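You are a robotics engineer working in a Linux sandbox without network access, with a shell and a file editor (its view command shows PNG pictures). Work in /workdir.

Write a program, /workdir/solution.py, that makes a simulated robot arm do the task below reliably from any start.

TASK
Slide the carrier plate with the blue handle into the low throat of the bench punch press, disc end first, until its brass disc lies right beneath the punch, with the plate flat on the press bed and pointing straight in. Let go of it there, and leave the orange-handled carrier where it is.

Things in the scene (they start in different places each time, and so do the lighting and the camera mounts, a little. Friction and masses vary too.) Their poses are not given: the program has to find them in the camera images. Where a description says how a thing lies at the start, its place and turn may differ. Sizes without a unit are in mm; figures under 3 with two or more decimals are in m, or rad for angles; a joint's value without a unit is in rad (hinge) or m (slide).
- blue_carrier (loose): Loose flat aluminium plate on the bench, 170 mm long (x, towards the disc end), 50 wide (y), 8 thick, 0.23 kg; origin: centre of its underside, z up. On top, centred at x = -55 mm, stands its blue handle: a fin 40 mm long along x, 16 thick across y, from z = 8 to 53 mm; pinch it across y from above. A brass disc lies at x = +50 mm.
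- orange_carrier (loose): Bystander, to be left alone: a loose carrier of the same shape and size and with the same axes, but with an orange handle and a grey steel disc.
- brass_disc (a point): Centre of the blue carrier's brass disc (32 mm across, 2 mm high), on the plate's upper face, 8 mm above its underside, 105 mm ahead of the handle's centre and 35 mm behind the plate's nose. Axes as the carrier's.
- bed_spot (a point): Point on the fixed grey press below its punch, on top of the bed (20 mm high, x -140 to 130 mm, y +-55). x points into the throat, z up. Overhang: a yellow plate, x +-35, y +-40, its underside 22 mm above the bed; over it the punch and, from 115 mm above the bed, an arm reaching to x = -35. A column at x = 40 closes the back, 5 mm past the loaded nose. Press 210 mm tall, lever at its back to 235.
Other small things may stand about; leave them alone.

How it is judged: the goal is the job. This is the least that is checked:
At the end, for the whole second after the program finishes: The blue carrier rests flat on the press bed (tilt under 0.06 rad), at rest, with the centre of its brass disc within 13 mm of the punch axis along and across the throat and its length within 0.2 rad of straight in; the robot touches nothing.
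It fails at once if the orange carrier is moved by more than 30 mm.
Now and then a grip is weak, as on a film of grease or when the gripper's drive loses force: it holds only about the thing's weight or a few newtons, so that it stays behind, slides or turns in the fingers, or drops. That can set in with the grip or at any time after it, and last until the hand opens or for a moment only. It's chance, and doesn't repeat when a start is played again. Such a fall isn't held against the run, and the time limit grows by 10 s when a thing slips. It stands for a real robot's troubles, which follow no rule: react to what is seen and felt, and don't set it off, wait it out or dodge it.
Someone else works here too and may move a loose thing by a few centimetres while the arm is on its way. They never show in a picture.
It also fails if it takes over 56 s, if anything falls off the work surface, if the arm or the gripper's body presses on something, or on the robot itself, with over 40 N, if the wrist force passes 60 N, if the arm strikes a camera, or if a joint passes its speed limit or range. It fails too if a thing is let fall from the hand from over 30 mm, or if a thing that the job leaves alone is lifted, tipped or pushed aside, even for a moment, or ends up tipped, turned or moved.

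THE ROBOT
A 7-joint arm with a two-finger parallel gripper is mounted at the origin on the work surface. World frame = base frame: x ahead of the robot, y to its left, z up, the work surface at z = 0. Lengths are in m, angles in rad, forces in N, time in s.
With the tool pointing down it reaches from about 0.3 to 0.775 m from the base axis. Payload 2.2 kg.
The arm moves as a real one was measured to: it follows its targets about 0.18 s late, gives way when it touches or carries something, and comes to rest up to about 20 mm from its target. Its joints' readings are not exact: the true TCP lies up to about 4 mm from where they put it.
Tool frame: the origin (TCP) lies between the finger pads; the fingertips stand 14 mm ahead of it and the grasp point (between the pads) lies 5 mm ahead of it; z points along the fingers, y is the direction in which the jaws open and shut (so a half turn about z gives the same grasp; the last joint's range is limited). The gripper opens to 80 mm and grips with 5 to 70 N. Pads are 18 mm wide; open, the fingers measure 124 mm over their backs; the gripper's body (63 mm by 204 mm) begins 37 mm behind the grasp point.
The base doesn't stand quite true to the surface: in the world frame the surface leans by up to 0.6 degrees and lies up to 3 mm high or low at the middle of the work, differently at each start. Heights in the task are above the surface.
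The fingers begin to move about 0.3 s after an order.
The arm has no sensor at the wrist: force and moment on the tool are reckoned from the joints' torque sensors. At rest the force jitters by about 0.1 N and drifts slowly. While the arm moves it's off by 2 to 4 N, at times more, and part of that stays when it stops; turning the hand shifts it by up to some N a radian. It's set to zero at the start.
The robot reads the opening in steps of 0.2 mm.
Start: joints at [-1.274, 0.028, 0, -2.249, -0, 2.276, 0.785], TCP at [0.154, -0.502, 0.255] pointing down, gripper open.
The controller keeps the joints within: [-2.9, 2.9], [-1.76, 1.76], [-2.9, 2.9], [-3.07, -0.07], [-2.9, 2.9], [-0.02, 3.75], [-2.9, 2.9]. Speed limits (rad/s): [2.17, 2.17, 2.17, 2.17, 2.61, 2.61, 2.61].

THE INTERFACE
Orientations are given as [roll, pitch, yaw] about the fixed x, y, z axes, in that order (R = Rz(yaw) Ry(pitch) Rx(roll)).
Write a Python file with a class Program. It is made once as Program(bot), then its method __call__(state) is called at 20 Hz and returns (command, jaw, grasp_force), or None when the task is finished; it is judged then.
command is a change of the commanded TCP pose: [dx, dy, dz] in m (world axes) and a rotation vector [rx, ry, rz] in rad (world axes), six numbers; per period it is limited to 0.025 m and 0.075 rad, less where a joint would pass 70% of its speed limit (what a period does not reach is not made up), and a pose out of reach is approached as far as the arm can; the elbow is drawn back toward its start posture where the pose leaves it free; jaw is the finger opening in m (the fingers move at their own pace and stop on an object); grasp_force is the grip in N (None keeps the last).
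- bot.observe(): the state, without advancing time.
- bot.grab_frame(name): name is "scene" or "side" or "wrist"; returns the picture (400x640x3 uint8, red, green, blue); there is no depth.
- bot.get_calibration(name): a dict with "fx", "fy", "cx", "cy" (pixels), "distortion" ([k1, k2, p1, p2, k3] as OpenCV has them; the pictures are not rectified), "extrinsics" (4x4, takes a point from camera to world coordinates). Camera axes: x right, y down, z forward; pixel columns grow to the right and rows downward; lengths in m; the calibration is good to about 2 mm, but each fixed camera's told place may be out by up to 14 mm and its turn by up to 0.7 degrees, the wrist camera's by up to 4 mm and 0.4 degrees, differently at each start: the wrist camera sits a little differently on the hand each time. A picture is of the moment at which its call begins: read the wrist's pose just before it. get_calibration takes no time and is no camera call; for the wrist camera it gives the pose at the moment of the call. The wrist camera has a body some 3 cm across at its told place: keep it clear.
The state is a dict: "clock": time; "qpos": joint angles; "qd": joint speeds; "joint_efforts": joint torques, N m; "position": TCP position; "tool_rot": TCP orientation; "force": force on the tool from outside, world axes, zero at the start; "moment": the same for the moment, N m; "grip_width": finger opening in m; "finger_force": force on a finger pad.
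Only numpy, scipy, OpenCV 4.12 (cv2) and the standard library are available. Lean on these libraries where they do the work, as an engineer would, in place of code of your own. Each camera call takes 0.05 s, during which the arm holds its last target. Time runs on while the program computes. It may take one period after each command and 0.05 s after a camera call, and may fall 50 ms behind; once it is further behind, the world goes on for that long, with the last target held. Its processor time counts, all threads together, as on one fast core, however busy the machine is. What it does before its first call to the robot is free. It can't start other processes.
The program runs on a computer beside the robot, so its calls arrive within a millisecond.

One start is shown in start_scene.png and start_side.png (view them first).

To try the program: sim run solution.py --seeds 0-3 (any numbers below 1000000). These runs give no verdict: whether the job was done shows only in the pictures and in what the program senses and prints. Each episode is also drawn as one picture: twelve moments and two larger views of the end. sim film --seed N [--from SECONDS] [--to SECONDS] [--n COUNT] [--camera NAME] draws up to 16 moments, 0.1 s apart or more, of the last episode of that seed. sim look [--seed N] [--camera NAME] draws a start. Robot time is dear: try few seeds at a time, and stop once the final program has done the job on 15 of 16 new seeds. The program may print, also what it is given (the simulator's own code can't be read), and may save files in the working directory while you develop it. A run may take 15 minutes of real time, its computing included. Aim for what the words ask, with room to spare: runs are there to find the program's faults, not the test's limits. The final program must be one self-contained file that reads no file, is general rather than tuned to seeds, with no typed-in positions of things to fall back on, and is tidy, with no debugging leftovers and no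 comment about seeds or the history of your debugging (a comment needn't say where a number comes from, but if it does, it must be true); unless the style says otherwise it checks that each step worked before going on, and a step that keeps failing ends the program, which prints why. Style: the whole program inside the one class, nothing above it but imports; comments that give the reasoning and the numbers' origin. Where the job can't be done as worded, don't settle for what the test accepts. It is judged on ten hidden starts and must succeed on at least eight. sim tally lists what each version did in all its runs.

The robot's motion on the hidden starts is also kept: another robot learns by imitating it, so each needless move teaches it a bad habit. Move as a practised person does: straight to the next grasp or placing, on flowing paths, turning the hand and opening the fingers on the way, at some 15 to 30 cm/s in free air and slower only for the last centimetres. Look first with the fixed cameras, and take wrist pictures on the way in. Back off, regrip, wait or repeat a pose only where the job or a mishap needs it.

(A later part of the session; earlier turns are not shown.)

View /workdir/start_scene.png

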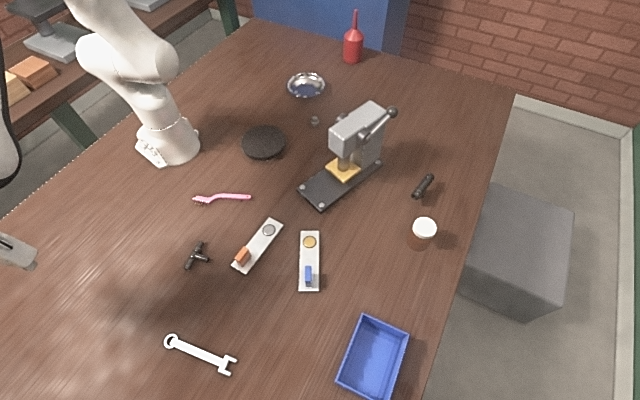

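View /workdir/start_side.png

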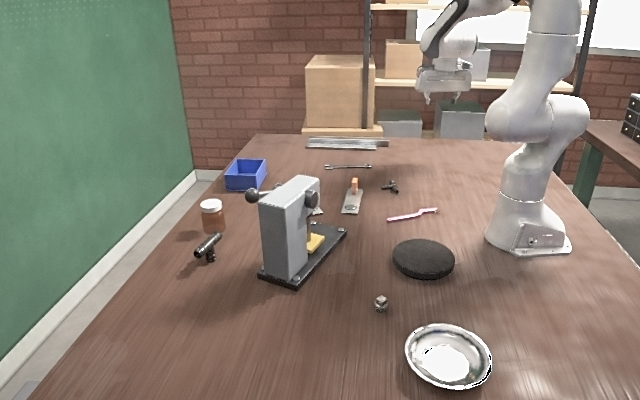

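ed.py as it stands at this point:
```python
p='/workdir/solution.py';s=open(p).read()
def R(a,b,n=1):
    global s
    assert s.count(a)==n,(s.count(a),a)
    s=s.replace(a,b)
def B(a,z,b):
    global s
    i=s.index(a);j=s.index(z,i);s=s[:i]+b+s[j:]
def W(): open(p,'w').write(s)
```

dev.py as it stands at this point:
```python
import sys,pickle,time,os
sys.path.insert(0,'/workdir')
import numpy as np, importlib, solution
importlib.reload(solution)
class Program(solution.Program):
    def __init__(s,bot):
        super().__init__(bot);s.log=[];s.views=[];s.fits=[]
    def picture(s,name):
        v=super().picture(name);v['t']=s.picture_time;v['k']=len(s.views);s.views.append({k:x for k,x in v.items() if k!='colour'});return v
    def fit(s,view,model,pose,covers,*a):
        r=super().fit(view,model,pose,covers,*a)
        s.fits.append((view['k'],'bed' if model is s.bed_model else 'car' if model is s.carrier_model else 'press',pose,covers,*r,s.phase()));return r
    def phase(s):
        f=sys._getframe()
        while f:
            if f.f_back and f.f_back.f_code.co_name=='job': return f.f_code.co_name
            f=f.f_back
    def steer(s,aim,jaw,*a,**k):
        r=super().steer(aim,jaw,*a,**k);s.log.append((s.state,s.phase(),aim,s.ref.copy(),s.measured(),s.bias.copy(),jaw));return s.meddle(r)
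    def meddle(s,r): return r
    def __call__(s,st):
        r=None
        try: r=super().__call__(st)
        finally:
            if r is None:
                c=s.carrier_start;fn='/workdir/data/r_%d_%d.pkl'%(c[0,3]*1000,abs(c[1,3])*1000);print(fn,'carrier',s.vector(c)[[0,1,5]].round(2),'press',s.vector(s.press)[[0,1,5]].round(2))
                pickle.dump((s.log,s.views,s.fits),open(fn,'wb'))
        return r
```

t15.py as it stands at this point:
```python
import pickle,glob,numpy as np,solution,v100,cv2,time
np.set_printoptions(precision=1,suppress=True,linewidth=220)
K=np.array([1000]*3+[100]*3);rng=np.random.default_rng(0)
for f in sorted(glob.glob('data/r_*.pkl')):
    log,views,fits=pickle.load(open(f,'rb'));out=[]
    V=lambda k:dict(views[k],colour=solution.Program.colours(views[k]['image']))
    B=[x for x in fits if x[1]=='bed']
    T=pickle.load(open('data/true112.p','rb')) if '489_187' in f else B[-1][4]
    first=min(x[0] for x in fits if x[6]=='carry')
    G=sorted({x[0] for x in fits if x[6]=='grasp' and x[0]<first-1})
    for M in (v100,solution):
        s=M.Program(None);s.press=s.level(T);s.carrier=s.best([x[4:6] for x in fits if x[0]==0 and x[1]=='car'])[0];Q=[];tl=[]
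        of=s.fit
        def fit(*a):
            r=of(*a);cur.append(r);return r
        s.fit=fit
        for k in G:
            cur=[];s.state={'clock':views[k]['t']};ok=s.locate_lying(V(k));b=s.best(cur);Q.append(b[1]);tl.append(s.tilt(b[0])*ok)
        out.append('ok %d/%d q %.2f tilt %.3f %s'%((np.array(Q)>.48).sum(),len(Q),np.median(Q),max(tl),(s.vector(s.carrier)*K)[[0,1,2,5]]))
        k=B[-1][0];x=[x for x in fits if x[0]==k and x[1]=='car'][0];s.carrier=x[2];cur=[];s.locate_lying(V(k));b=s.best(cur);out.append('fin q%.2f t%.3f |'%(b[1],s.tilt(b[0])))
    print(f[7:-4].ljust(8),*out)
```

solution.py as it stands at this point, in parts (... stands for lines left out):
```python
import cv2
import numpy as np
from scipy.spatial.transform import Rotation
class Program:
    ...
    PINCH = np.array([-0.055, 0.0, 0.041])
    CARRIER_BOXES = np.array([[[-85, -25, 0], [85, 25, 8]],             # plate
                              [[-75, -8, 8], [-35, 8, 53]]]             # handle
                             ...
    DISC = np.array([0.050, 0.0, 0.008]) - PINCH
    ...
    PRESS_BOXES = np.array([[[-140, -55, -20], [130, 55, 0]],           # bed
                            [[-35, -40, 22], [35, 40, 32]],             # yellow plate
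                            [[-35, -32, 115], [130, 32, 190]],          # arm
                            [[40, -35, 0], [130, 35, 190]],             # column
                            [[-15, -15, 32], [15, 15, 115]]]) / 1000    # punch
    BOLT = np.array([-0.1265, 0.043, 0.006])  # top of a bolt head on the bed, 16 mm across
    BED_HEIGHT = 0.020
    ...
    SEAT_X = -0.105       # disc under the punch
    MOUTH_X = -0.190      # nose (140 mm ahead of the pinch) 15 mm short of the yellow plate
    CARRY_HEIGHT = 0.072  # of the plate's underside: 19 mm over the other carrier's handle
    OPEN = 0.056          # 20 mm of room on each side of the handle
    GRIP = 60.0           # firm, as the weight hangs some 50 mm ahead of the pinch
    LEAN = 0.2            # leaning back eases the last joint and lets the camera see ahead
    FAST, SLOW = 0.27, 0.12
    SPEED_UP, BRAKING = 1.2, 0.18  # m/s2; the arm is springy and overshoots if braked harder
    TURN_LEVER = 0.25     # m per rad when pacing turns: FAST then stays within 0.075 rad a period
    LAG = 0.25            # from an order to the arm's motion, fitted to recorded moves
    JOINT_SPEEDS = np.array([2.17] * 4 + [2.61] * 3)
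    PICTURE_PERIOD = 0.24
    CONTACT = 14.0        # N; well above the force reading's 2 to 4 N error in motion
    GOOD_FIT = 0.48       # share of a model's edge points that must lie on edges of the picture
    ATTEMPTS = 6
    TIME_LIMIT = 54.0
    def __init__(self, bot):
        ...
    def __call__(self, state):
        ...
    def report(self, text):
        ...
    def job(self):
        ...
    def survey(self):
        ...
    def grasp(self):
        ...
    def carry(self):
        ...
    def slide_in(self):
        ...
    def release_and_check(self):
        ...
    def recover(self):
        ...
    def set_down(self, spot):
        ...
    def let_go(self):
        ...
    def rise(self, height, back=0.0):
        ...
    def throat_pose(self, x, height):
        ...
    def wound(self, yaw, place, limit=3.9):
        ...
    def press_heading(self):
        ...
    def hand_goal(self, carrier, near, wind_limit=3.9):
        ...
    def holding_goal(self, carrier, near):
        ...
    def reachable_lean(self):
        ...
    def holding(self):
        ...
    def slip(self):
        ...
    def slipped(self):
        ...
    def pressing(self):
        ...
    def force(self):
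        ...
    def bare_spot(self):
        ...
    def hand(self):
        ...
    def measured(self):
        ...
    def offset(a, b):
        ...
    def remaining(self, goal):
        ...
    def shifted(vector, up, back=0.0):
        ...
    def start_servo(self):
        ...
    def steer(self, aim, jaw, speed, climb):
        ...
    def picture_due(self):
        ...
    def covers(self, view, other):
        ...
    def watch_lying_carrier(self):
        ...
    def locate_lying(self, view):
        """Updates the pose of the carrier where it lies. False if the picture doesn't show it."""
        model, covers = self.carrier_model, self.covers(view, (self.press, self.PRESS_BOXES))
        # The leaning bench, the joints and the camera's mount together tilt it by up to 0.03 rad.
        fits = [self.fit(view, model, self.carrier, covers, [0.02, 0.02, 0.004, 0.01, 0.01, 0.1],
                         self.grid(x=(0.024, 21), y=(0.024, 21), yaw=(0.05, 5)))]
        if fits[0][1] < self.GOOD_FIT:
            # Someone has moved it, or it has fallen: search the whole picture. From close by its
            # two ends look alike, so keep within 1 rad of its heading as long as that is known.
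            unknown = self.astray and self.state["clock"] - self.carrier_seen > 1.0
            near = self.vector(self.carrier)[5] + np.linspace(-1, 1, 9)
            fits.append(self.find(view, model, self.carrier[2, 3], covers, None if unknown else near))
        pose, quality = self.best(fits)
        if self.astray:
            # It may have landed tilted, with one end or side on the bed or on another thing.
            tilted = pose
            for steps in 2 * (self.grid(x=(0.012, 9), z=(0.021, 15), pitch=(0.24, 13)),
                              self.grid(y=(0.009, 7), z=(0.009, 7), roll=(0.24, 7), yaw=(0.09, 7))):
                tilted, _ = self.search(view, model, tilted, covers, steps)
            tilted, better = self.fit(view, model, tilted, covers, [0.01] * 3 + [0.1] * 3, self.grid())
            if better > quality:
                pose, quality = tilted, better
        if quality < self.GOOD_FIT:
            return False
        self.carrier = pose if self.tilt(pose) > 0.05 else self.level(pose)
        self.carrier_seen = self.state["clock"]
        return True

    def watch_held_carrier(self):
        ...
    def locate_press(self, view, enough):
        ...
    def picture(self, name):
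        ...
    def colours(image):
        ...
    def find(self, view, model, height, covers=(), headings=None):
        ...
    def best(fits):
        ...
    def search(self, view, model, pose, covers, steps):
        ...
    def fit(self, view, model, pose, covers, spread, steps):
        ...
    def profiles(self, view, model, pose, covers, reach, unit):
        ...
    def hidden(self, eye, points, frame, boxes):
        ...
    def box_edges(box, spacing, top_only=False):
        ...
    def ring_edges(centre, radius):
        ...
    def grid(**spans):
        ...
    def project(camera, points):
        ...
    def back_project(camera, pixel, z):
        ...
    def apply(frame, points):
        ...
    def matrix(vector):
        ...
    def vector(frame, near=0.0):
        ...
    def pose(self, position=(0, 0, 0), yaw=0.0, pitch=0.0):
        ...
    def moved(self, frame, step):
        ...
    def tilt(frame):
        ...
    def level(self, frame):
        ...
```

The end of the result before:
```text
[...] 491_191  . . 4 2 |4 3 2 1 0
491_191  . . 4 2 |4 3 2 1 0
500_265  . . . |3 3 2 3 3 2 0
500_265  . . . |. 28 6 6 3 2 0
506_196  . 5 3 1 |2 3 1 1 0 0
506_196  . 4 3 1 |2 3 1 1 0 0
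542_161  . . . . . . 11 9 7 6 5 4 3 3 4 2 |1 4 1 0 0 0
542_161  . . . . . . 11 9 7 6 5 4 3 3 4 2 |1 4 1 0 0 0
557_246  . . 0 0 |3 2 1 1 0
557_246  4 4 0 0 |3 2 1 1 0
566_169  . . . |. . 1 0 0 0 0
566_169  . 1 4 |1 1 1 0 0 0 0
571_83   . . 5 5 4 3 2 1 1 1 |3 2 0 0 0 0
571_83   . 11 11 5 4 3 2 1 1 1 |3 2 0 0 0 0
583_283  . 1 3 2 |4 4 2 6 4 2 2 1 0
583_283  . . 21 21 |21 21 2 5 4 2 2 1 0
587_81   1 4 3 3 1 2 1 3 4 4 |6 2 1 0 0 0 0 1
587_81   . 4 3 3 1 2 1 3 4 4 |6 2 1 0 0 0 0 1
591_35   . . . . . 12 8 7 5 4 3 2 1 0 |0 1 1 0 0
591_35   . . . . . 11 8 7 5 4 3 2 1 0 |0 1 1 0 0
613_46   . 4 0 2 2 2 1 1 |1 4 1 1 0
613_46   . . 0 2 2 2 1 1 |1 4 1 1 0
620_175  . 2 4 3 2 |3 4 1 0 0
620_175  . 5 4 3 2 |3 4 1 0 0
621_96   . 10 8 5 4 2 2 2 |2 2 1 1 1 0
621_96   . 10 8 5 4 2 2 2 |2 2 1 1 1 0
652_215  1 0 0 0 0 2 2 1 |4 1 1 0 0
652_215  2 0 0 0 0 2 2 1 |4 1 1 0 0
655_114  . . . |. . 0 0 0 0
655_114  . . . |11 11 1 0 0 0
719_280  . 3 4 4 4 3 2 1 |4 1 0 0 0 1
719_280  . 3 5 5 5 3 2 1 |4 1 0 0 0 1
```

```bash
cd /workdir && cat > t17.py <<'E'
import pickle,glob,numpy as np,solution,cv2
np.set_printoptions(precision=1,suppress=True,linewidth=220)
s=solution.Program(None);K=np.array([1000]*3+[100]*3);F=s.pose([-.14,0,0])
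for f in sorted(glob.glob('data/r_*.pkl')):
    log,views,fits=pickle.load(open(f,'rb'));T=pickle.load(open('data/true112.p','rb')) if '489_187' in f else [x for x in fits if x[1]=='bed' and x[5]>.4][-1][4]
    v=dict(views[0],colour=s.colours(views[0]['image']));L=[]
    for x in fits:
        if x[0]==0 and x[1]=='press':
            P,q=s.fit(v,s.press_model,x[4],(),[0.02, 0.02, 0.002, 0.001, 0.001, 0.2],s.grid(x=(.008,9),y=(.008,9),yaw=(.08,9)))
            g=lambda P:(s.vector(np.linalg.inv(T@F)@P@F)*K)[[1,5]]
            L.append('%s q%.2f s%.3f>%s q%.2f s%.3f |'%(g(x[4]),x[5],s.search(v,s.press_model,x[4],(),s.grid(x=(.002,3),y=(.002,3)))[1],g(P),q,s.search(v,s.press_model,P,(),s.grid(x=(.002,3),y=(.002,3)))[1]))
    print(f[7:-4].ljust(8),*L)
E
python3 t17.py
```

```text
325_349  [-6.4  2.4] q0.75 s0.626>[-6.   2.4] q0.74 s0.627 | [-6.4  2.4] q0.75 s0.619>[-6.6  2.4] q0.75 s0.625 | [  -1.5 -312.7] q0.48 s0.489>[  -1.2 -312.7] q0.51 s0.489 |
354_144  [2.  2.1] q0.64 s0.604>[2.6 2.1] q0.62 s0.610 | [3.2 1. ] q0.82 s0.611>[3.7 2.6] q0.78 s0.622 | [   9.  -311.3] q0.51 s0.467>[   9.5 -311.3] q0.40 s0.469 |
409_45   [6.5 2.8] q0.89 s0.635>[6.5 2.8] q0.89 s0.637 | [  12.3 -312.2] q0.58 s0.523>[  12.4 -312.3] q0.58 s0.523 | [6.4 2.7] q0.89 s0.636>[6.3 2.8] q0.89 s0.637 |
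423_149  [3.5 4.3] q0.79 s0.604>[3.  4.3] q0.80 s0.605 | [4.2 3.9] q0.81 s0.594>[1.5 4.2] q0.79 s0.605 | [  14.1 -310.8] q0.57 s0.451>[  14.  -310.8] q0.57 s0.451 |
428_178  [8.5 3.2] q0.77 s0.647>[8.4 3.2] q0.74 s0.647 | [8.5 3.2] q0.77 s0.648>[8.5 3.2] q0.75 s0.648 | [  16.7 -311.5] q0.52 s0.517>[  16.9 -311.5] q0.50 s0.516 |
443_88   [15.1  3.4] q0.73 s0.625>[17.   3.3] q0.67 s0.630 | [15.9  1.9] q0.66 s0.621>[15.8  3.4] q0.69 s0.629 | [2.6 9.2] q0.71 s0.593>[15.2  3.4] q0.73 s0.628 |
473_360  [-2.1  3.4] q0.87 s0.670>[-2.1  3.4] q0.87 s0.671 | [-2.1  3.4] q0.87 s0.657>[1.  3.6] q0.81 s0.670 | [   7.  -310.7] q0.51 s0.517>[   7.1 -310.7] q0.51 s0.517 |
489_187  [-23.7   1.2] q0.70 s0.629>[-22.4   1.4] q0.72 s0.634 | [-23.5   1. ] q0.70 s0.631>[-22.6   1.5] q0.73 s0.633 | [-33.9   9.2] q0.75 s0.597>[-22.    1.7] q0.73 s0.635 |
491_191  [-7.5  3.2] q0.90 s0.577>[-8.7  3.2] q0.87 s0.589 | [-8.   3.4] q0.86 s0.591>[-7.5  3.2] q0.85 s0.592 | [ 1.6 -3. ] q0.63 s0.534>[-7.5  3.3] q0.89 s0.592 |
500_265  [-3.8  3.1] q0.86 s0.599>[-1.5  3.2] q0.86 s0.611 | [   4.6 -310.9] q0.46 s0.477>[   5.2 -310.9] q0.45 s0.478 | [-2.9  1.3] q0.77 s0.591>[-2.9  3.2] q0.87 s0.607 |
506_196  [6.6 0.8] q0.83 s0.643>[5.2 0.9] q0.84 s0.647 | [2.4 4.6] q0.81 s0.642>[5.1 0.9] q0.84 s0.647 | [14.6 -3.7] q0.68 s0.601>[6.3 0.8] q0.83 s0.644 |
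542_161  [-2.6  4. ] q0.86 s0.631>[-2.6  4. ] q0.86 s0.631 | [   7.9 -310.4] q0.48 s0.510>[   8.2 -310.2] q0.48 s0.511 | [-2.1  3.6] q0.81 s0.630>[-2.7  4. ] q0.86 s0.631 |
557_246  [-16.    2.5] q0.80 s0.602>[-15.7   2.8] q0.80 s0.609 | [  -8.4 -311.1] q0.48 s0.483>[  -8.4 -311.1] q0.48 s0.483 | [-16.9   2.9] q0.81 s0.593>[-15.9   2.5] q0.80 s0.603 |
566_169  [-3.9  1.8] q0.88 s0.617>[-3.8  1.9] q0.89 s0.618 | [-3.9  1.8] q0.88 s0.616>[-3.6  1.9] q0.89 s0.619 | [   1.  -312.5] q0.59 s0.490>[   1.2 -312.4] q0.59 s0.490 |
571_83   [-3.1  2.7] q0.70 s0.600>[-4.1  1.7] q0.66 s0.613 | [   4.2 -311.5] q0.56 s0.523>[   4.4 -311.4] q0.56 s0.524 | [-2.8  2.4] q0.63 s0.632>[-2.5  2.9] q0.66 s0.639 |
583_283  [13.8  2.1] q0.81 s0.594>[14.7  2.2] q0.81 s0.610 | [14.3  2. ] q0.80 s0.612>[13.2  2.1] q0.81 s0.613 | [13.8  2.2] q0.79 s0.611>[13.1  2.1] q0.80 s0.613 |
587_81   [9.7 2.4] q0.86 s0.649>[10.6  2.4] q0.85 s0.664 | [  16.1 -311.9] q0.48 s0.508>[  16.3 -311.9] q0.48 s0.509 | [9.6 2.5] q0.84 s0.663>[9.7 2.4] q0.87 s0.663 |
591_35   [2.8 3.6] q0.74 s0.565>[2.7 3.7] q0.73 s0.566 | [2.8 3.7] q0.74 s0.565>[2.8 3.7] q0.74 s0.565 | [  12.2 -310.7] q0.59 s0.451>[  12.2 -310.7] q0.59 s0.451 |
613_46   [5.9 2.8] q0.89 s0.580>[7.8 2.7] q0.89 s0.583 | [5.9 2.8] q0.89 s0.591>[5.4 2.8] q0.89 s0.592 | [  12.9 -312. ] q0.55 s0.427>[  12.8 -312. ] q0.55 s0.427 |
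620_175  [8.6 1.7] q0.79 s0.589>[8.7 1.4] q0.82 s0.589 | [9.1 1.4] q0.82 s0.586>[9.  1.4] q0.82 s0.589 | [  12.8 -312.8] q0.45 s0.435>[  12.8 -312.7] q0.45 s0.435 |
621_96   [-7.   2.2] q0.60 s0.549>[-8.  2.] q0.59 s0.550 | [-7.   2.2] q0.55 s0.557>[-6.6  2.3] q0.61 s0.559 | [  -1.3 -312.1] q0.44 s0.426>[  -1.  -312.1] q0.44 s0.427 |
652_215  [7.9 2.5] q0.79 s0.583>[6.7 2.5] q0.86 s0.585 | [10.4  1.1] q0.74 s0.575>[7.2 2.5] q0.82 s0.582 | [  14.8 -311.6] q0.36 s0.446>[  14.5 -311.6] q0.35 s0.446 |
655_114  [1.4 2.1] q0.82 s0.654>[2.  2.1] q0.82 s0.655 | [1.4 2.1] q0.82 s0.652>[1.8 2.1] q0.82 s0.654 | [   6.7 -312.2] q0.42 s0.494>[   7.  -312.2] q0.39 s0.495 |
719_280  [-2.3  2.8] q0.79 s0.621>[-2.   2.9] q0.83 s0.626 | [-2.3  2.8] q0.79 s0.622>[-1.8  2.9] q0.85 s0.627 | [   3.5 -312.3] q0.55 s0.503>[   3.8 -312.3] q0.55 s0.503 |
```

```bash
cd /workdir && cat > e2.py <<'E'
from ed import *
B("        steps = self.grid(x=(0.008, 9), y=(0.008, 9), yaw=(0.08, 9))","    @staticmethod\n    def best","""        if not guesses:
            return None, 0.0
        spread = [0.02, 0.02, 0.002, 0.001, 0.001, 0.2]
        steps = self.grid(x=(0.008, 9), y=(0.008, 9), yaw=(0.08, 9))
        pose, quality = self.best(self.fit(view, model, pose, covers, spread, steps)
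                                  for pose, _ in sorted(guesses, key=lambda guess: -guess[1])[:3])
        # A fit from a rough guess can lie askew between two parallel edges; a second one frees it.
        pose, second = self.fit(view, model, pose, covers, spread, steps)
        return pose, max(quality, second)

""")
R("key=lambda fit: fit[1], default=(None, 0.0))","key=lambda fit: fit[1])")
W()
E
python3 e2.py; awk 'length>110' solution.py; sim run dev.py --seeds 111-112
```

```text
seed 111: ran (11.45 s, 0.15 s of it while the program computed)
  peaks (forces smoothed over 0.04 s; joint_speed as a share of its limit): {'wrist_N': 3.98, 'joint_speed': 0.44}
  printed:
     10.2 s  disc -0.9 mm along and -2.9 mm across from the punch, turned -0.008 rad
    /workdir/data/r_428_178.pkl carrier [ 0.43 -0.18 -2.08] press [0.46 0.24 1.46]
seed 112: ran (12.86 s, 0.21 s of it while the program computed)
  peaks (forces smoothed over 0.04 s; joint_speed as a share of its limit): {'wrist_N': 2.94, 'joint_speed': 0.69}
  printed:
      4.5 s  the carrier has left the fingers
     11.5 s  disc +1.7 mm along and -3.8 mm across from the punch, turned +0.002 rad
    /workdir/data/r_490_187.pkl carrier [ 0.49 -0.19  1.93] press [0.45 0.32 0.99]
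seed 111 drawn, picture: /workdir/pics/film_72_111.png
seed 112 drawn, picture: /workdir/pics/film_72_112.png
2 run
```

View /workdir/pics/film_72_112.png

```bash
cd /workdir && python3 show.py 490_187 l 2.8 7.5; python3 show.py 490_187 f 0 13 | awk '$0!~/q0\.[0-2]/'
```

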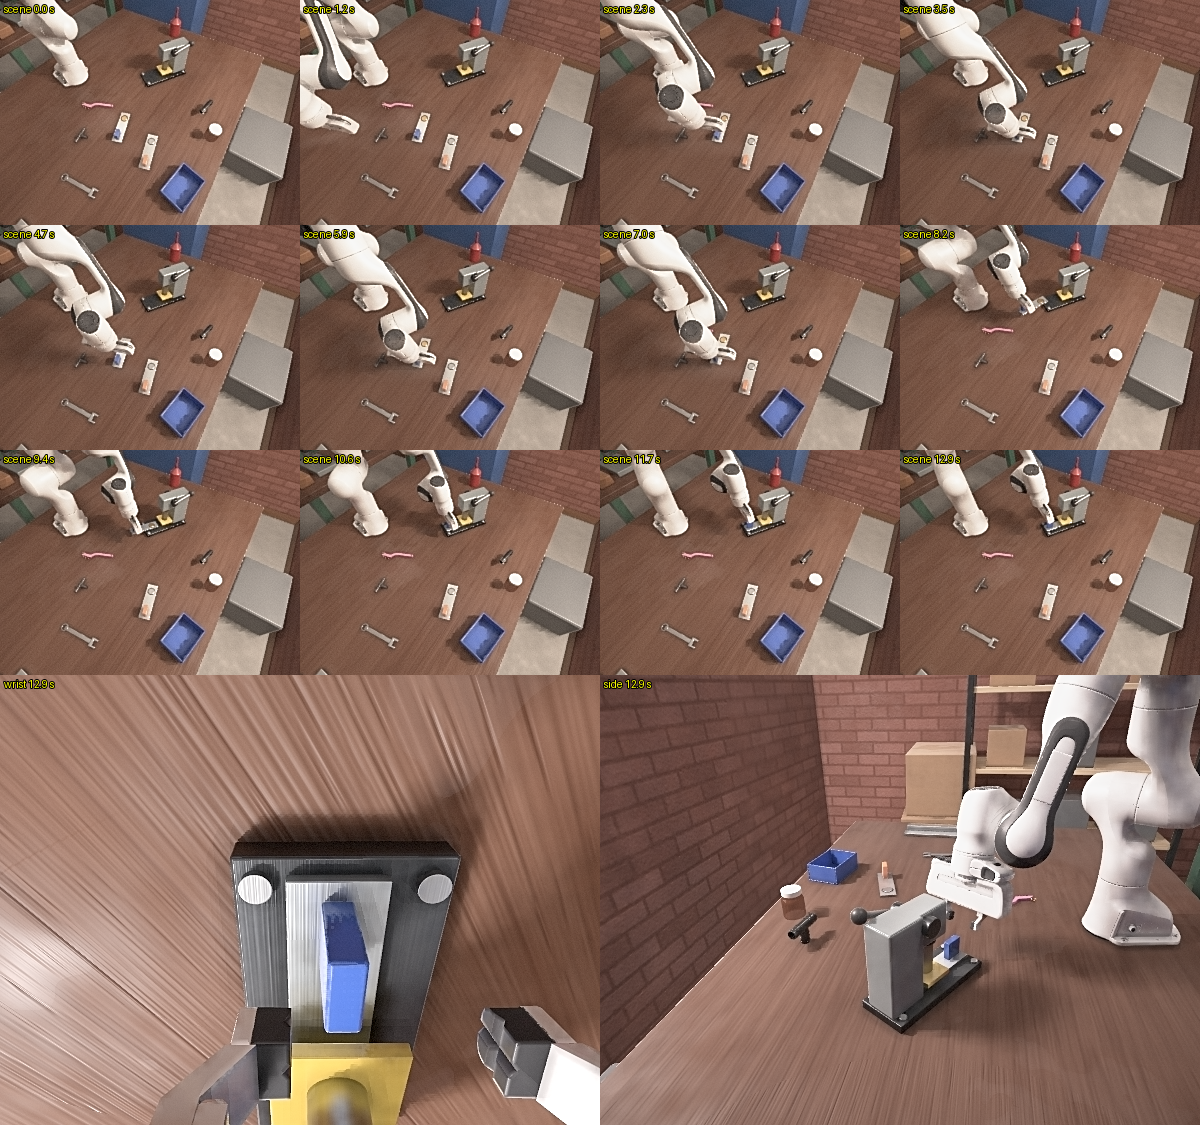

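```text
2.86 grasp [ 475 -190   59    0  -20  191] aim [  1   2 -22   0   0   0] err [-4 -9 12  0 -1  0] bias [ 9 -3  0  0  0 -2] F [ 1 -1 -1] 56 0 [0.26 0.08 2.5  1.5 ]
3.06 grasp [ 474 -185   46    0  -20  191] aim [ 0  1 -8  0  0  0] err [ 1 -9 17 -1 -1  0] bias [ 7 -1  2  0  0 -2] F [ 1 -2  2] 56 0 [0.24 0.08 2.53 1.51]
3.21 grasp [ 474 -184   40    0  -20  191] aim [ 0  0 -3  0  0  0] err [ 3 -4 16  0  0  0] bias [ 6 -2 -2  0  0 -2] F [ 1 -1  2] 56 0 [0.24 0.08 2.54 1.52]
3.36 grasp [ 474 -184   38    0  -20  191] aim [ 0  0 -1  0  0  0] err [3 0 8 0 0 0] bias [ 4 -3 -3  0  0 -2] F [3 0 1] 56 0 [0.23 0.08 2.57 1.52]
3.51 grasp [ 474 -184   38    0  -20  191] aim [0 0 0 0 0 0] err [1 0 0 0 0 0] bias [ 5 -2  0  0  1 -1] F [2 0 1] 54 0 [0.22 0.08 2.58 1.52]
3.66 grasp [ 474 -184   38    0  -20  191] aim [0 0 0 0 0 0] err [ 0 -2 -3  0  0 -1] bias [ 6 -1  2  0  1 -1] F [2 0 2] 40 0 [0.21 0.08 2.59 1.52]
3.81 grasp [ 474 -183   37    0  -20  191] aim [0 0 0 0 0 0] err [ 0 -1 -3  0  0 -1] bias [ 5 -1  2  0  1 -1] F [1 0 1] 25 0 [0.21 0.08 2.59 1.52]
4.01 carry [ 474 -183   57    0  -20  191] aim [ 0  0 53  0  0  0] err [  1   0 -22   0   0   0] bias [ 5 -2  3  0  0 -1] F [ 1 -1  1] 16 60 [0.21 0.08 2.59 1.52]
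4.21 carry [ 474 -183   83    0  -20  191] aim [ 0  0 30  0  0  0] err [  4  -2 -40   0   1   0] bias [ 3 -1  6  0  0 -1] F [ 2 -1 -2] 16 8 [0.21 0.09 2.58 1.52]
4.36 carry [ 463 -173   96    0  -20  187] aim [-267  267   16    0    0  -86] err [ 17 -15 -36   0   1   3] bias [-1  1 12  0 -1 -1] F [ 3 -1 -2] 15 7 [0.21 0.09 2.54 1.52]
4.56 recov [ 460 -170   96    0  -20  186] aim [ 2 -2  0  0  0  1] err [ 16 -13  -4  -1   0   2] bias [-4  4  9  0  0  0] F [ 2 -1  1] 0 0 [0.21 0.13 2.48 1.52]
4.71 recov [ 462 -172   96    0  -20  187] aim [ 1 -1  0  0  0  0] err [ 4 -3  7  0  1  1] bias [-7  6  4  0 -1 -2] F [ 2 -1  1] 0 0 [0.21 0.15 2.48 1.52]
4.86 recov [ 463 -172   96    0  -20  187] aim [0 0 0 0 0 0] err [-4  4  4  1  0  1] bias [-2  3  2  0  0 -2] F [ 2 -1  1] 7 0 [0.2  0.15 2.48 1.53]
5.01 recov [ 463 -172   96    0  -20  187] aim [0 0 0 0 0 0] err [-7  4  2  1  0  0] bias [ 2  0  3 -1  0 -2] F [ 2 -1  0] 21 0 [0.2  0.15 2.49 1.53]
5.21 grasp [ 472 -182   77    0  -20  190] aim [  3  -4 -29   0   0   1] err [-16  10  21   0   0  -3] bias [ 5  1  2 -1  0 -1] F [ 1 -1  0] 41 0 [0.19 0.15 2.49 1.53]
5.41 grasp [ 475 -186   57    0  -20  191] aim [  1  -1 -19   0   0   0] err [-11  10  34   0   0  -4] bias [ 7 -2 -2 -1 -1  0] F [ 0 -1  1] 55 0 [0.18 0.15 2.5  1.53]
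5.61 grasp [ 476 -186   43    0  -20  191] aim [ 0  0 -6  0  0  0] err [-4  5 23  0 -1 -3] bias [ 7 -4 -5  0  0  2] F [1 2 1] 56 0 [0.17 0.15 2.53 1.5 ]
5.76 grasp [ 476 -186   39    0  -20  191] aim [ 0  0 -2  0  0  0] err [-2  1  8  0 -1 -2] bias [ 7 -3 -1  0  0  2] F [2 1 1] 56 0 [0.16 0.14 2.56 1.48]
5.91 grasp [ 476 -186   38    0  -20  191] aim [ 0  0 -1  0  0  0] err [-1  0 -1  0 -1 -1] bias [ 7 -3  2 -1  1  2] F [1 0 2] 56 0 [0.16 0.14 2.57 1.48]
6.06 grasp [ 476 -186   37    0  -20  191] aim [0 0 0 0 0 0] err [ 1  1 -2  0 -1 -1] bias [ 6 -3  3 -1  1  2] F [0 1 2] 50 0 [0.16 0.14 2.57 1.48]
6.21 grasp [ 476 -186   37    0  -20  191] aim [0 0 0 0 0 0] err [ 2  1 -1  0  0 -1] bias [ 5 -4  2 -1  1  2] F [0 1 2] 35 0 [0.15 0.14 2.58 1.48]
6.36 grasp [ 476 -186   37    0  -20  191] aim [0 0 0 0 0 0] err [ 2  0 -1  0  0 -1] bias [ 4 -4  2 -1  1  2] F [0 1 1] 20 0 [0.15 0.14 2.58 1.48]
6.56 carry [ 476 -186   64    0  -20  191] aim [ 0  0 47  0  0  0] err [  2   0 -27   0   0   0] bias [ 4 -3  3 -1  1  2] F [0 2 0] 16 60 [0.15 0.14 2.58 1.48]
6.76 carry [ 475 -184   87    0  -20  191] aim [-288  274   24    0    0  -88] err [  7  -4 -41  -1   1   0] bias [ 1 -2  9  0  0  2] F [ 0  1 -4] 16 60 [0.15 0.14 2.57 1.48]
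6.96 carry [ 447 -156  103    0  -20  182] aim [-248  253    8    0    0  -80] err [ 36 -32 -29   0   1  10] bias [-2  0 14  0  0  2] F [ 3  0 -2] 16 60 [0.15 0.14 2.5  1.48]
7.11 carry [ 421 -125  109    0  -20  172] aim [-182  239    3    0    0  -70] err [ 52 -57 -13   0   1  17] bias [-6  3 10  0  0  0] F [ 5 -2 -1] 16 60 [0.15 0.16 2.48 1.49]
7.31 carry [393 -81 111   0 -20 160] aim [-117  206    0    0    0  -58] err [ 45 -59  -3   1  -1  19] bias [-10   5   9  -1   1  -1] F [ 1 -1  0] 16 60 [0.16 0.24 2.51 1.58]
1 0.96 grasp car [ 469.7 -201.    42.6   -1.2    0.3  191.2] q0.50 [ 123.3 -276.2 -175.3   -1.8    6.7    1.7]
2 1.21 grasp car [ 472.2 -201.5   42.6   -0.     0.   191.5] q0.41 [  88.8 -227.  -167.1   -0.1    8.4    1.8]
2 1.21 grasp car [ 470.5 -198.    43.3   -0.    -0.   191.6] q0.32 [  92.7 -226.6 -166.8   -0.1    8.4    1.9]
2 1.21 grasp car [ 470.3 -197.8   43.4   -0.     0.   191.5] q0.30 [  92.9 -226.4 -166.7   -0.2    8.4    1.8]
3 1.46 grasp car [ 471.8 -198.8   45.4   -0.7    0.8  190.8] q0.41 [  57.4 -169.  -148.8   -0.9   11.3    0.7]
3 1.46 grasp car [ 473.4 -200.9   43.8   -0.     0.   191. ] q0.48 [  54.6 -169.8 -150.1   -0.3   10.4    0.9]
3 1.46 grasp car [ 472.  -198.7   45.2   -0.     0.   191.2] q0.36 [  57.3 -169.2 -149.    -0.3   10.4    1.1]
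4 1.71 grasp car [ 472.6 -192.8   45.    -0.2    0.2  191.5] q0.39 [  31.7 -118.1 -124.    -0.7   13.7    0.8]
4 1.71 grasp car [ 472.7 -192.9   45.    -0.     0.   191.6] q0.39 [  31.7 -118.2 -124.    -0.4   13.5    0.8]
4 1.71 grasp car [ 472.7 -192.9   45.    -0.     0.   191.5] q0.39 [  31.6 -118.2 -124.    -0.4   13.5    0.8]
4 1.71 grasp car [ 473.9 -193.4   44.9   -0.    -0.   184.1] q0.31 [  30.7 -119.1 -124.    -1.4   13.4   -6.7]
4 1.71 grasp car [ 472.7 -192.8   45.    -0.     0.   191.6] q0.39 [  31.7 -118.2 -124.    -0.4   13.5    0.8]
5 1.96 grasp car [ 474.8 -194.6   47.1    0.2    0.2  191.3] q0.42 [  15.9  -76.7 -107.6    0.1   16.3    0.6]
5 1.96 grasp car [ 473.9 -191.8   46.7    0.    -0.   191.4] q0.33 [  18.8  -76.7 -108.5   -0.    16.1    0.7]
5 1.96 grasp car [ 473.9 -192.    47.1    0.    -0.   191.1] q0.33 [  18.7  -76.6 -108.2   -0.1   16.1    0.4]
5 1.96 grasp car [ 473.8 -192.1   47.3    0.    -0.   191.4] q0.33 [  18.6  -76.6 -108.    -0.    16.1    0.7]
6 2.21 grasp car [ 474.2 -188.5   42.7   -0.5    0.2  190.8] q0.35 [   6.7  -42.1 -100.7   -0.6   18.    -0.2]
6 2.21 grasp car [ 474.4 -188.7   43.3   -0.     0.   190.8] q0.36 [   6.5  -42.2 -100.1   -0.1   17.8   -0.3]
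6 2.21 grasp car [ 473.6 -189.5   45.4   -0.    -0.   186.9] q0.32 [  6.4 -41.2 -97.9  -0.8  17.8  -4.2]
6 2.21 grasp car [ 475.  -189.8   44.7    0.     0.   195.8] q0.30 [  5.5 -42.4 -98.5   0.8  17.8   4.8]
6 2.21 grasp car [ 474.4 -188.5   42.7   -0.     0.   190.8] q0.35 [   6.6  -42.3 -100.7   -0.1   17.8   -0.2]
7 2.46 grasp car [ 475.8 -191.2   39.9    0.     0.5  190.6] q0.37 [ -6.1 -18.9 -78.9   0.1  19.6  -0.7]
7 2.46 grasp car [ 474.3 -187.1   41.6   -0.    -0.   190.1] q0.35 [ -1.5 -18.8 -78.1   0.   19.1  -1.2]
7 2.46 grasp car [ 474.1 -186.4   39.6   -0.     0.   190.5] q0.35 [ -1.2 -18.9 -80.1   0.1  19.1  -0.8]
8 2.71 grasp car [ 475.2 -188.3   37.4    0.4    0.2  190.5] q0.64 [ -1.6  -8.8 -47.7   1.1  20.8  -0.3]
9 2.96 grasp car [ 474.1 -183.5   37.5    0.5    0.7  190.8] q0.68 [  6.5  -5.5 -31.8   1.1  21.8   0.5]
10 3.91 grasp car [ 472.2 -183.2   38.3    0.3   -0.   188.8] q0.64 [ 2.1  2.6  3.  -0.3 20.  -1.7]
11 4.16 carry car [ 473.9 -183.8   41.5    0.     0.6  191.4] q0.38 [ 2.2  2.5  3.   0.2 20.   0.8]
11 4.16 carry car [ 473.8 -183.7   39.     0.1    0.   190.9] q0.71 [ 1.8  2.5  0.5  0.1 19.4  0.3]
12 4.41 carry car [ 479.4 -193.7   55.    -0.1   -9.   191.3] q0.44 [ -8.1   3.1 -12.1   0.4  10.2   1.3]
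13 5.06 grasp car [ 475.5 -186.    37.2    0.7    0.7  191.1] q0.70 [-33.1 -14.  -55.9   0.9  20.9   4.1]
13 5.06 grasp car [ 475.5 -185.8   37.2    1.     1.2  191.2] q0.69 [-33.  -14.1 -55.9   1.1  21.4   4.1]
14 5.31 grasp car [ 476.  -186.1   37.8    0.4    0.8  191.1] q0.65 [-27.9 -12.2 -54.8   1.1  20.4   4.6]
14 5.31 grasp car [ 476.  -186.    38.5    0.4    1.9  191.2] q0.63 [-27.7 -12.2 -54.1   1.1  21.4   4.7]
15 5.56 grasp car [ 476.4 -186.    37.2    0.7    1.1  191.2] q0.67 [-15.7  -3.3 -33.9   1.6  21.4   3.4]
15 5.56 grasp car [ 476.5 -186.    37.3    0.8    1.2  191.2] q0.67 [-15.6  -3.3 -33.7   1.7  21.5   3.4]
16 6.41 grasp car [ 474.9 -185.    38.4    0.3    0.   189.2] q0.64 [ 2.5  2.6  1.9 -0.1 20.2 -1.6]
17 6.66 carry car [ 476.2 -185.9   40.8    0.     0.4  190. ] q0.71 [ 2.5  2.4  1.8  0.1 20.2 -0.8]
17 6.66 carry car [ 475.9 -185.5   40.2    0.1    1.2  190.1] q0.76 [ 2.9  2.5  1.1  0.2 21.  -0.7]
18 6.91 carry car [ 480.1 -187.9   67.7   -0.2    0.8  190.7] q0.72 [ 2.5  2.4  1.8  0.1 20.2 -0.8]
18 6.91 carry car [ 479.4 -186.1   66.4   -0.2   10.1  191.1] q0.73 [ 4.1  2.5  0.2  0.3 29.5 -0.4]
19 7.16 carry car [ 463.2 -173.3  102.4    0.1    0.1  186.2] q0.72 [ 2.5  2.3  1.8  0.2 20.2 -0.9]
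19 7.16 carry car [ 462.5 -171.5  101.2    0.2    9.2  186.5] q0.73 [ 4.1  2.4  0.2  0.3 29.3 -0.6]
20 7.41 carry car [ 418.4 -112.9  111.     1.4   -1.3  171. ] q0.78 [ 2.5  2.3  1.8  0.2 20.2 -0.9]
20 7.41 carry car [ 418.  -110.9  109.6    1.4    8.5  171.4] q0.74 [ 4.3  2.4  0.   0.3 30.  -0.5]
21 7.66 carry car [377.6 -49.1 110.8   1.6   0.1 153.8] q0.75 [ 2.5  2.4  1.7  0.2 20.2 -1. ]
21 7.66 carry car [377.6 -47.1 109.4   1.7   9.9 154.4] q0.73 [ 4.3  2.4 -0.   0.4 30.  -0.5]
22 7.91 carry car [355.3   2.2 115.2   1.    0.7 137.2] q0.71 [ 2.6  2.3  1.7  0.2 20.2 -1.1]
22 7.91 carry car [355.5   4.  114.2   1.1   9.6 137.8] q0.71 [ 4.1  2.4  0.4  0.4 29.1 -0.5]
23 8.16 carry car [346.8  53.1 115.3   0.4   1.  123.8] q0.68 [ 2.6  2.4  1.7  0.3 20.2 -0.9]
23 8.16 carry car [346.9  53.5 115.    0.5   2.3 123.9] q0.80 [ 2.9  2.4  1.3  0.3 21.4 -0.8]
24 8.41 carry car [345.2  89.3 116.8  -0.2   2.3 113.5] q0.76 [ 2.9  2.4  1.3  0.3 21.4 -0.7]
24 8.41 carry car [345.3  89.6 116.5  -0.2   3.1 113.6] q0.76 [ 3.1  2.5  0.9  0.4 22.3 -0.6]
24 8.41 carry bed [459.3 312.1  17.3   0.2   0.   93.7] q0.75 
25 8.66 carry car [343.5 112.3 114.2  -0.7   2.4 104.5] q0.76 [ 2.9  2.4  1.3  0.3 21.4 -0.7]
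25 8.66 carry car [343.6 112.5 114.   -0.7   3.2 104.6] q0.76 [ 3.1  2.5  1.   0.4 22.2 -0.6]
25 8.66 carry bed [455.2 317.7  17.4  -0.    0.   97.4] q0.74 
26 8.91 carry car [342.5 141.3 108.2  -1.    1.7  98.7] q0.77 [ 2.9  2.4  1.3  0.3 21.4 -0.9]
26 8.91 carry car [342.5 141.3 108.2  -1.    1.8  98.7] q0.77 [ 2.9  2.4  1.3  0.3 21.5 -0.8]
26 8.91 carry bed [454.9 318.3  16.5   0.3  -0.3  97.3] q0.68 
27 9.16 carry car [344.1 157.1  87.3  -0.8   1.4  97.4] q0.77 [ 2.9  2.4  1.3  0.3 21.4 -0.8]
27 9.16 carry car [344.1 157.   87.3  -0.8   1.5  97.4] q0.77 [ 2.9  2.4  1.3  0.3 21.5 -0.8]
27 9.16 carry bed [454.9 319.8  13.9   0.3  -0.6  97.9] q0.52 
27 9.16 carry bed [462.5 314.5  15.9   0.1  -0.3  89.1] q0.41 
28 9.41 slide car [345.4 162.3  62.6   0.7   1.9  96.3] q0.77 [ 2.9  2.4  1.3  0.4 21.4 -0.5]
28 9.41 slide car [345.5 162.5  62.3   0.7   2.9  96.4] q0.77 [ 3.1  2.5  1.   0.4 22.4 -0.4]
28 9.41 slide bed [453.2 321.3  16.1   0.1  -0.2  99.4] q0.80 
29 9.66 slide car [363.7 176.   59.   -0.9   0.7  98.1] q0.73 [ 2.9  2.4  1.3  0.4 21.4 -0.7]
29 9.66 slide car [363.7 176.   59.1  -0.9   0.9  98.1] q0.73 [ 2.9  2.4  1.3  0.4 21.6 -0.6]
29 9.66 slide bed [454.6 323.6  15.4  -0.   -0.3  99.4] q0.62 
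29 9.66 slide bed [461.3 317.9  15.8  -0.1  -0.2  90.9] q0.52 
30 9.91 slide car [374.2 204.7  58.2  -0.8   0.9  99.1] q0.73 [ 2.9  2.4  1.3  0.4 21.4 -0.5]
30 9.91 slide car [374.1 204.6  58.3  -0.8   0.1  99. ] q0.73 [ 2.8  2.4  1.4  0.4 20.6 -0.6]
30 9.91 slide bed [453.2 323.3  15.4  -0.5  -0.4  99.4] q0.57 
31 10.16 slide car [388.7 226.1  57.8  -0.5   0.9  99.8] q0.72 [ 2.9  2.4  1.2  0.4 21.4 -0.5]
31 10.16 slide car [388.6 226.   57.7  -0.5   0.   99.7] q0.73 [ 2.8  2.4  1.2  0.4 20.6 -0.6]
31 10.16 slide bed [452.8 321.7  15.1   0.1  -0.6  99.3] q0.73 
32 11.46 relea car [397.6 230.7  59.7  -0.5  -0.   99.3] q0.63 [  5.8   2.5 -44.9   1.3  20.1  -0.8]
32 11.46 relea bed [450.8 319.4  16.4  -0.3  -0.3  99.2] q0.61
```

```bash
cd /workdir && python3 show.py 490_187 p 0.5 3; cat t8.py
```

View /workdir/m.png

```text
import pickle,glob,numpy as np,solution
np.set_printoptions(precision=2,suppress=True,linewidth=200)
s=solution.Program(None);rng=np.random.default_rng(0);T=[];F=[];U=[];M=[];B=[]
for f in glob.glob('data/r_*.pkl'):
    log,views,fits=pickle.load(open(f,'rb'));seen=set()
    for k,n,p0,cov,p,q,ph in fits:
        if k==0: continue
        first=(k,n) not in seen;seen.add((k,n))
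        if n=='bed': B.append(q);continue
        if ph in('carry','slide_in'): (U if first else M).append(q);continue
        if not first or q<.4: continue
        v=dict(views[k],colour=s.colours(views[k]['image']))
        a=[.02,.02,.004,.003,.003,.1],s.grid(x=(.024,21),y=(.024,21),yaw=(.05,5))
        T.append(s.fit(v,s.carrier_model,s.level(p),cov,*a)[1])
        for i in range(6):
            an=rng.uniform(0,6.3);r=rng.uniform(.02,.05);P,q2=s.fit(v,s.carrier_model,s.level(p)@s.pose([r*np.cos(an),r*np.sin(an),0],rng.normal()*.08),cov,*a)
            if np.linalg.norm(P[:3,3]-p[:3,3])>.005: F.append(q2)
for n,a in zip(('true','false','unmoved','moved','bed'),(T,F,U,M,[b for b in B if b>0])): print(n,len(a),np.percentile(a,[0,2,10,50,90,98,100]))
```

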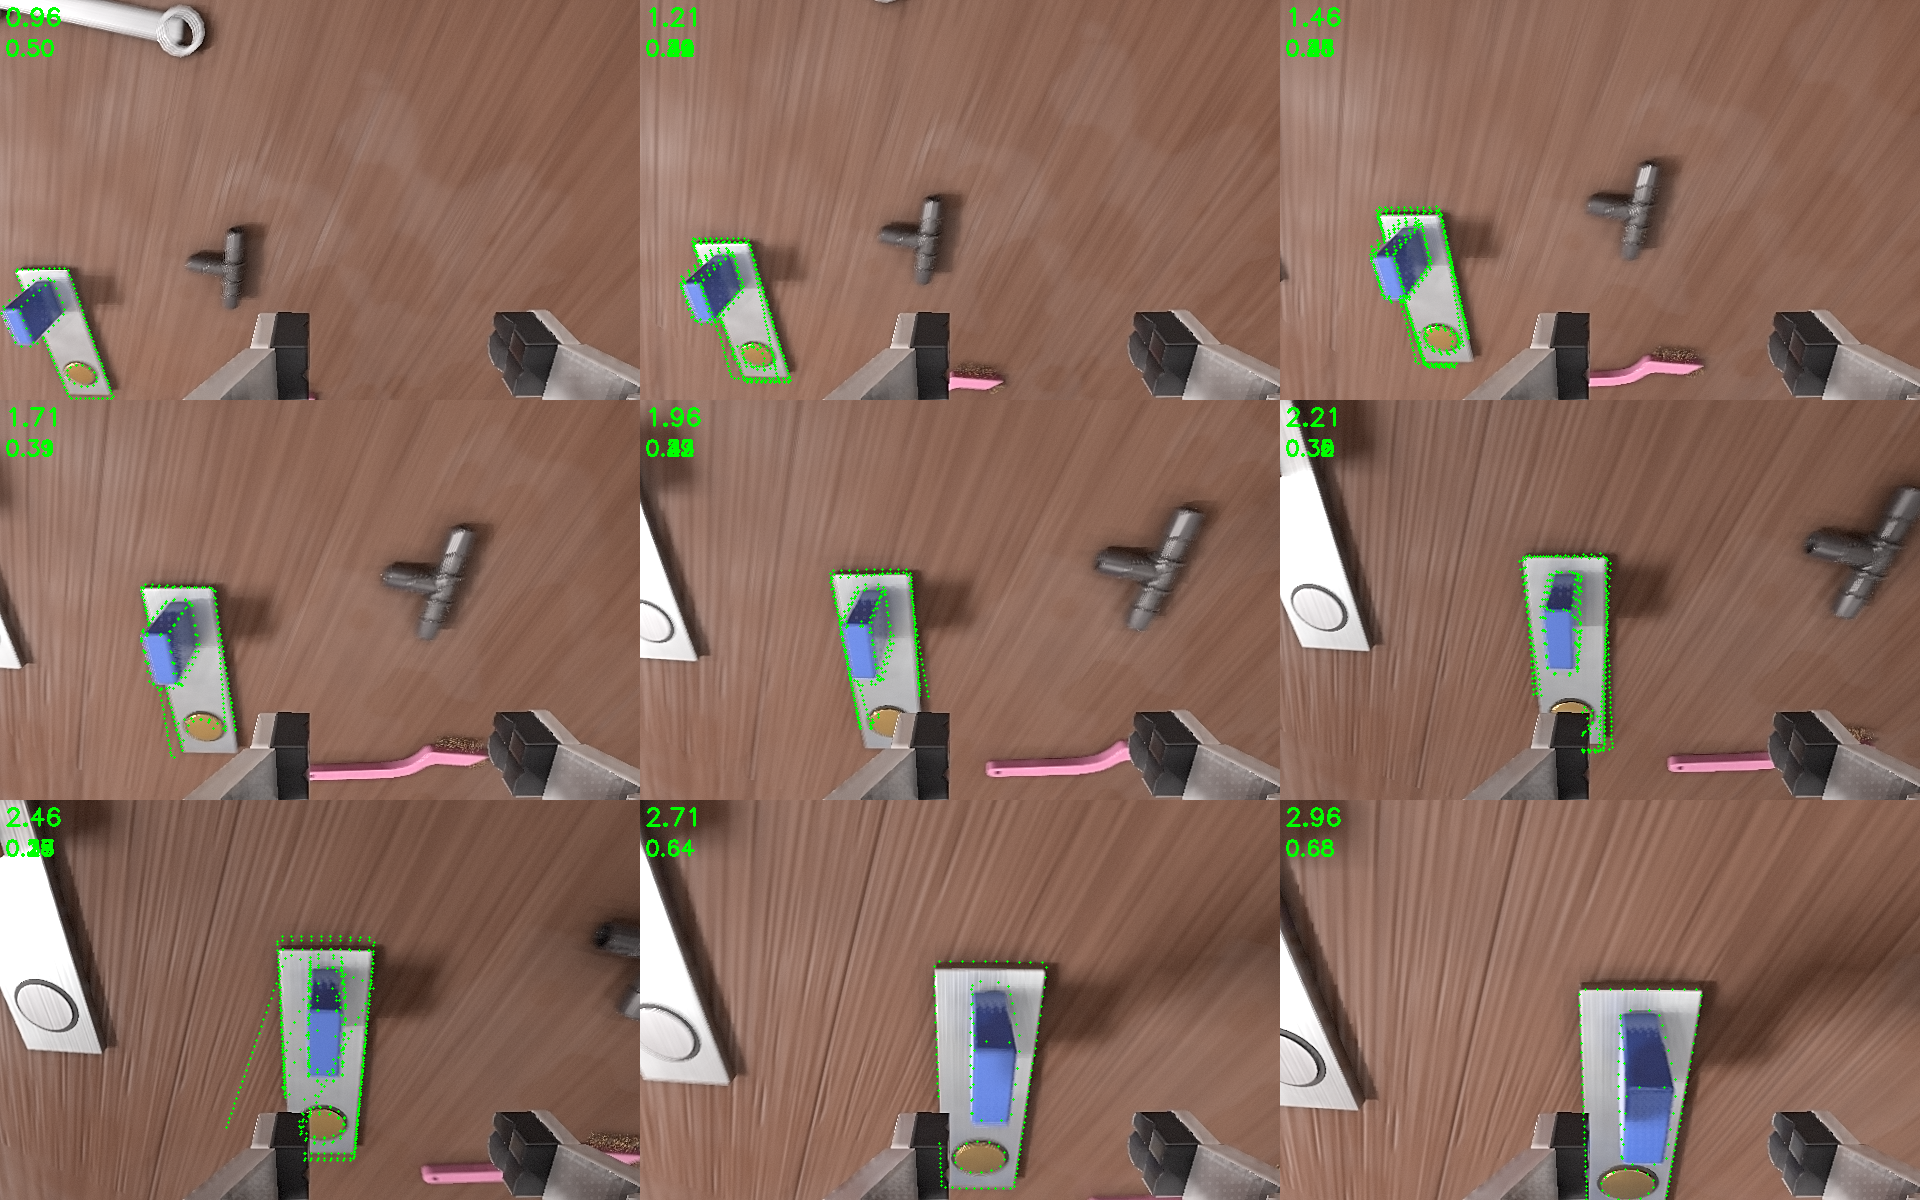

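```bash
cd /workdir && cp solution.py v101.py && cat > e3.py <<'E'
from ed import *
B("        fits = [self.fit(view, model, self.carrier, covers, [0.02","            # Someone has moved it","""        spread = [0.02, 0.02, 0.004, 0.01, 0.01, 0.1]
        fits = [self.fit(view, model, self.carrier, covers, spread,
                         self.grid(x=(0.024, 21), y=(0.024, 21), yaw=(0.05, 5)))]
        # Its height can be a centimetre out too, which puts the model at the wrong scale.
        fits.append(self.fit(view, model, fits[0][0], covers, spread,
                             self.grid(x=(0.009, 13), y=(0.009, 13), z=(0.012, 13))))
        if self.best(fits)[1] < self.GOOD_FIT:
""")
W()
E
python3 e3.py; sed -i 's/v100/v101/g' t15.py; python3 t15.py
cat > t18.py <<'E'
import pickle,glob,numpy as np,solution,v101,time
np.set_printoptions(precision=2,suppress=True,linewidth=200)
for M in (v101,solution):
  s=M.Program(None);rng=np.random.default_rng(0);E=[];miss=0;t=0
  for f in sorted(glob.glob('data/r_*.pkl')):
    log,views,fits=pickle.load(open(f,'rb'));first=min(x[0] for x in fits if x[6]=='carry')
    G=[x for x in fits if x[6]=='grasp' and 0<x[0]<first-1];T=s.level([x for x in G if x[5]>.5][-1][4]);s.press=[x for x in fits if x[1]=='bed'][-1][4]
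    for k in sorted({x[0] for x in G})[-5:]:
        v=dict(views[k],colour=s.colours(views[k]['image']));s.state={'clock':0}
        for i in range(3):
            an=rng.uniform(0,6.3);r=rng.uniform(.0,.05);s.carrier=T@s.pose([r*np.cos(an),r*np.sin(an),rng.uniform(-.007,.007)],rng.normal()*.1)
            t0=time.process_time();ok=s.locate_lying(v);t+=time.process_time()-t0
            if ok: E.append(abs(s.vector(np.linalg.inv(T)@s.carrier))*[1000,1000,1000,100,100,100])
            else: miss+=1
  E=np.array(E);print(len(E),miss,'ms',1000*t/(len(E)+miss));print(np.percentile(E,[50,90,98,100],axis=0))
E
python3 t18.py
```

```text
325_349  ok 9/9 q 0.71 tilt 0.007 [ 302.1 -332.    41.2   81.7] fin q0.57 t0.003 | ok 9/9 q 0.71 tilt 0.009 [ 302.1 -332.    41.2   81.7] fin q0.57 t0.003 |
354_144  ok 11/11 q 0.63 tilt 0.018 [ 356.3 -146.2   37.1    2.9] fin q0.62 t0.001 | ok 11/11 q 0.64 tilt 0.018 [ 356.3 -146.2   37.     2.9] fin q0.62 t0.002 |
409_45   ok 8/8 q 0.65 tilt 0.009 [399.7 -59.   40.    2.5] fin q0.58 t0.007 | ok 8/8 q 0.66 tilt 0.012 [399.7 -59.   40.    2.5] fin q0.59 t0.012 |
423_149  ok 9/10 q 0.66 tilt 0.009 [ 425.4 -150.6   45.1   34.1] fin q0.60 t0.003 | ok 9/10 q 0.69 tilt 0.012 [ 425.4 -150.6   45.1   34.1] fin q0.60 t0.003 |
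428_178  ok 6/6 q 0.58 tilt 0.018 [ 439.9 -185.5   40.8 -210.5] fin q0.66 t0.006 | ok 6/6 q 0.71 tilt 0.030 [ 439.9 -185.5   40.8 -210.5] fin q0.66 t0.006 |
443_88   ok 6/6 q 0.59 tilt 0.013 [453.9 -95.5  36.8 -83.9] fin q0.65 t0.006 | ok 6/6 q 0.60 tilt 0.013 [453.9 -95.5  36.8 -83.9] fin q0.65 t0.006 |
473_360  ok 8/8 q 0.73 tilt 0.011 [ 468.1 -356.8   32.6  113.2] fin q0.64 t0.005 | ok 8/8 q 0.74 tilt 0.014 [ 468.2 -356.8   32.5  113.2] fin q0.64 t0.007 |
489_187  ok 7/11 q 0.52 tilt 0.018 [ 473.7 -183.4   36.8  190.8] fin q0.73 t0.007 | ok 9/11 q 0.62 tilt 0.025 [ 473.7 -183.4   37.   190.9] fin q0.75 t0.010 |
490_187  ok 4/9 q 0.43 tilt 0.013 [ 474.1 -183.5   37.4  190.8] fin q0.61 t0.006 | ok 9/9 q 0.56 tilt 0.023 [ 474.1 -183.4   37.3  190.8] fin q0.68 t0.011 |
491_191  ok 10/10 q 0.74 tilt 0.007 [ 514.  -177.1   42.5   91.8] fin q0.62 t0.003 | ok 10/10 q 0.75 tilt 0.010 [ 514.  -177.1   42.5   91.8] fin q0.62 t0.003 |
500_265  ok 8/9 q 0.57 tilt 0.008 [ 507.9 -252.2   35.2  100.4] fin q0.72 t0.005 | ok 9/9 q 0.60 tilt 0.018 [ 507.9 -252.2   35.3  100.4] fin q0.72 t0.008 |
506_196  ok 7/7 q 0.74 tilt 0.022 [ 510.1 -200.    42.7  294.6] fin q0.72 t0.009 | ok 7/7 q 0.76 tilt 0.034 [ 510.2 -199.8   42.5  294.5] fin q0.73 t0.012 |
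542_161  ok 5/5 q 0.65 tilt 0.017 [ 538.1 -164.6   41.  -159. ] fin q0.69 t0.007 | ok 5/5 q 0.66 tilt 0.023 [ 538.1 -164.6   41.  -159. ] fin q0.69 t0.007 |
557_246  ok 6/7 q 0.55 tilt 0.017 [ 551.  -229.3   39.7  213.7] fin q0.64 t0.012 | ok 6/7 q 0.59 tilt 0.023 [ 551.1 -229.1   39.4  213.7] fin q0.64 t0.012 |
566_169  ok 8/8 q 0.75 tilt 0.014 [ 559.8 -167.4   38.7  173.3] fin q0.60 t0.008 | ok 8/8 q 0.76 tilt 0.018 [ 559.8 -167.3   38.6  173.2] fin q0.63 t0.011 |
571_83   ok 7/7 q 0.71 tilt 0.019 [582.1 -97.1  44.9 291. ] fin q0.77 t0.006 | ok 7/7 q 0.71 tilt 0.029 [582.1 -96.5  44.5 290.9] fin q0.77 t0.006 |
583_283  ok 8/8 q 0.67 tilt 0.015 [ 594.5 -286.9   38.5  137.4] fin q0.64 t0.004 | ok 8/8 q 0.66 tilt 0.018 [ 594.5 -286.9   38.5  137.4] fin q0.64 t0.006 |
587_81   ok 7/7 q 0.71 tilt 0.015 [ 607.8 -101.2   37.7  253.4] fin q0.65 t0.007 | ok 7/7 q 0.71 tilt 0.015 [ 607.8 -101.2   37.7  253.4] fin q0.65 t0.007 |
591_35   ok 6/6 q 0.67 tilt 0.024 [ 599.8  -52.8   40.5 -179. ] fin q0.75 t0.006 | ok 6/6 q 0.69 tilt 0.031 [ 599.8  -52.8   40.2 -179.1] fin q0.75 t0.008 |
613_46   ok 7/7 q 0.70 tilt 0.017 [607.9 -56.8  36.6 251.3] fin q0.72 t0.002 | ok 7/7 q 0.72 tilt 0.020 [607.9 -56.7  36.5 251.2] fin q0.75 t0.002 |
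620_175  ok 5/5 q 0.57 tilt 0.015 [ 627.9 -183.5   41.7 -141.3] fin q0.71 t0.006 | ok 5/5 q 0.58 tilt 0.020 [ 627.9 -183.5   41.7 -141.3] fin q0.74 t0.010 |
621_96   ok 7/7 q 0.68 tilt 0.016 [617.2 -96.4  42.7 241.9] fin q0.72 t0.007 | ok 7/7 q 0.71 tilt 0.022 [617.1 -96.2  42.7 242. ] fin q0.72 t0.007 |
652_215  ok 6/6 q 0.76 tilt 0.014 [ 653.9 -222.5   43.3  292.3] fin q0.59 t0.004 | ok 6/6 q 0.77 tilt 0.019 [ 653.9 -222.5   43.3  292.3] fin q0.59 t0.005 |
655_114  ok 7/7 q 0.77 tilt 0.019 [ 640.  -142.2   37.6  165.5] fin q0.67 t0.011 | ok 7/7 q 0.79 tilt 0.023 [ 640.1 -142.1   37.7  165.5] fin q0.67 t0.014 |
719_280  ok 7/7 q 0.71 tilt 0.011 [ 705.5 -264.6   38.7  280.2] fin q0.69 t0.004 | ok 7/7 q 0.72 tilt 0.014 [ 705.6 -264.6   38.8  280.1] fin q0.69 t0.007 |
358 17 ms 93.49141391999994
[[ 1.27  0.63  0.64  0.    0.    0.11]
 [ 3.78  2.1   2.34  0.    0.    0.52]
 [ 5.53  3.3   4.78  0.    0.    1.96]
 [19.81 23.05  5.67  0.    0.    8.27]]
360 15 ms 94.44535282399967
[[ 1.12  0.65  0.71  0.    0.    0.11]
 [ 3.52  1.99  2.33  0.    0.    0.52]
 [ 5.09  3.3   4.48  0.    0.    1.4 ]
 [19.81 23.05  5.43  0.    0.    8.27]]
```

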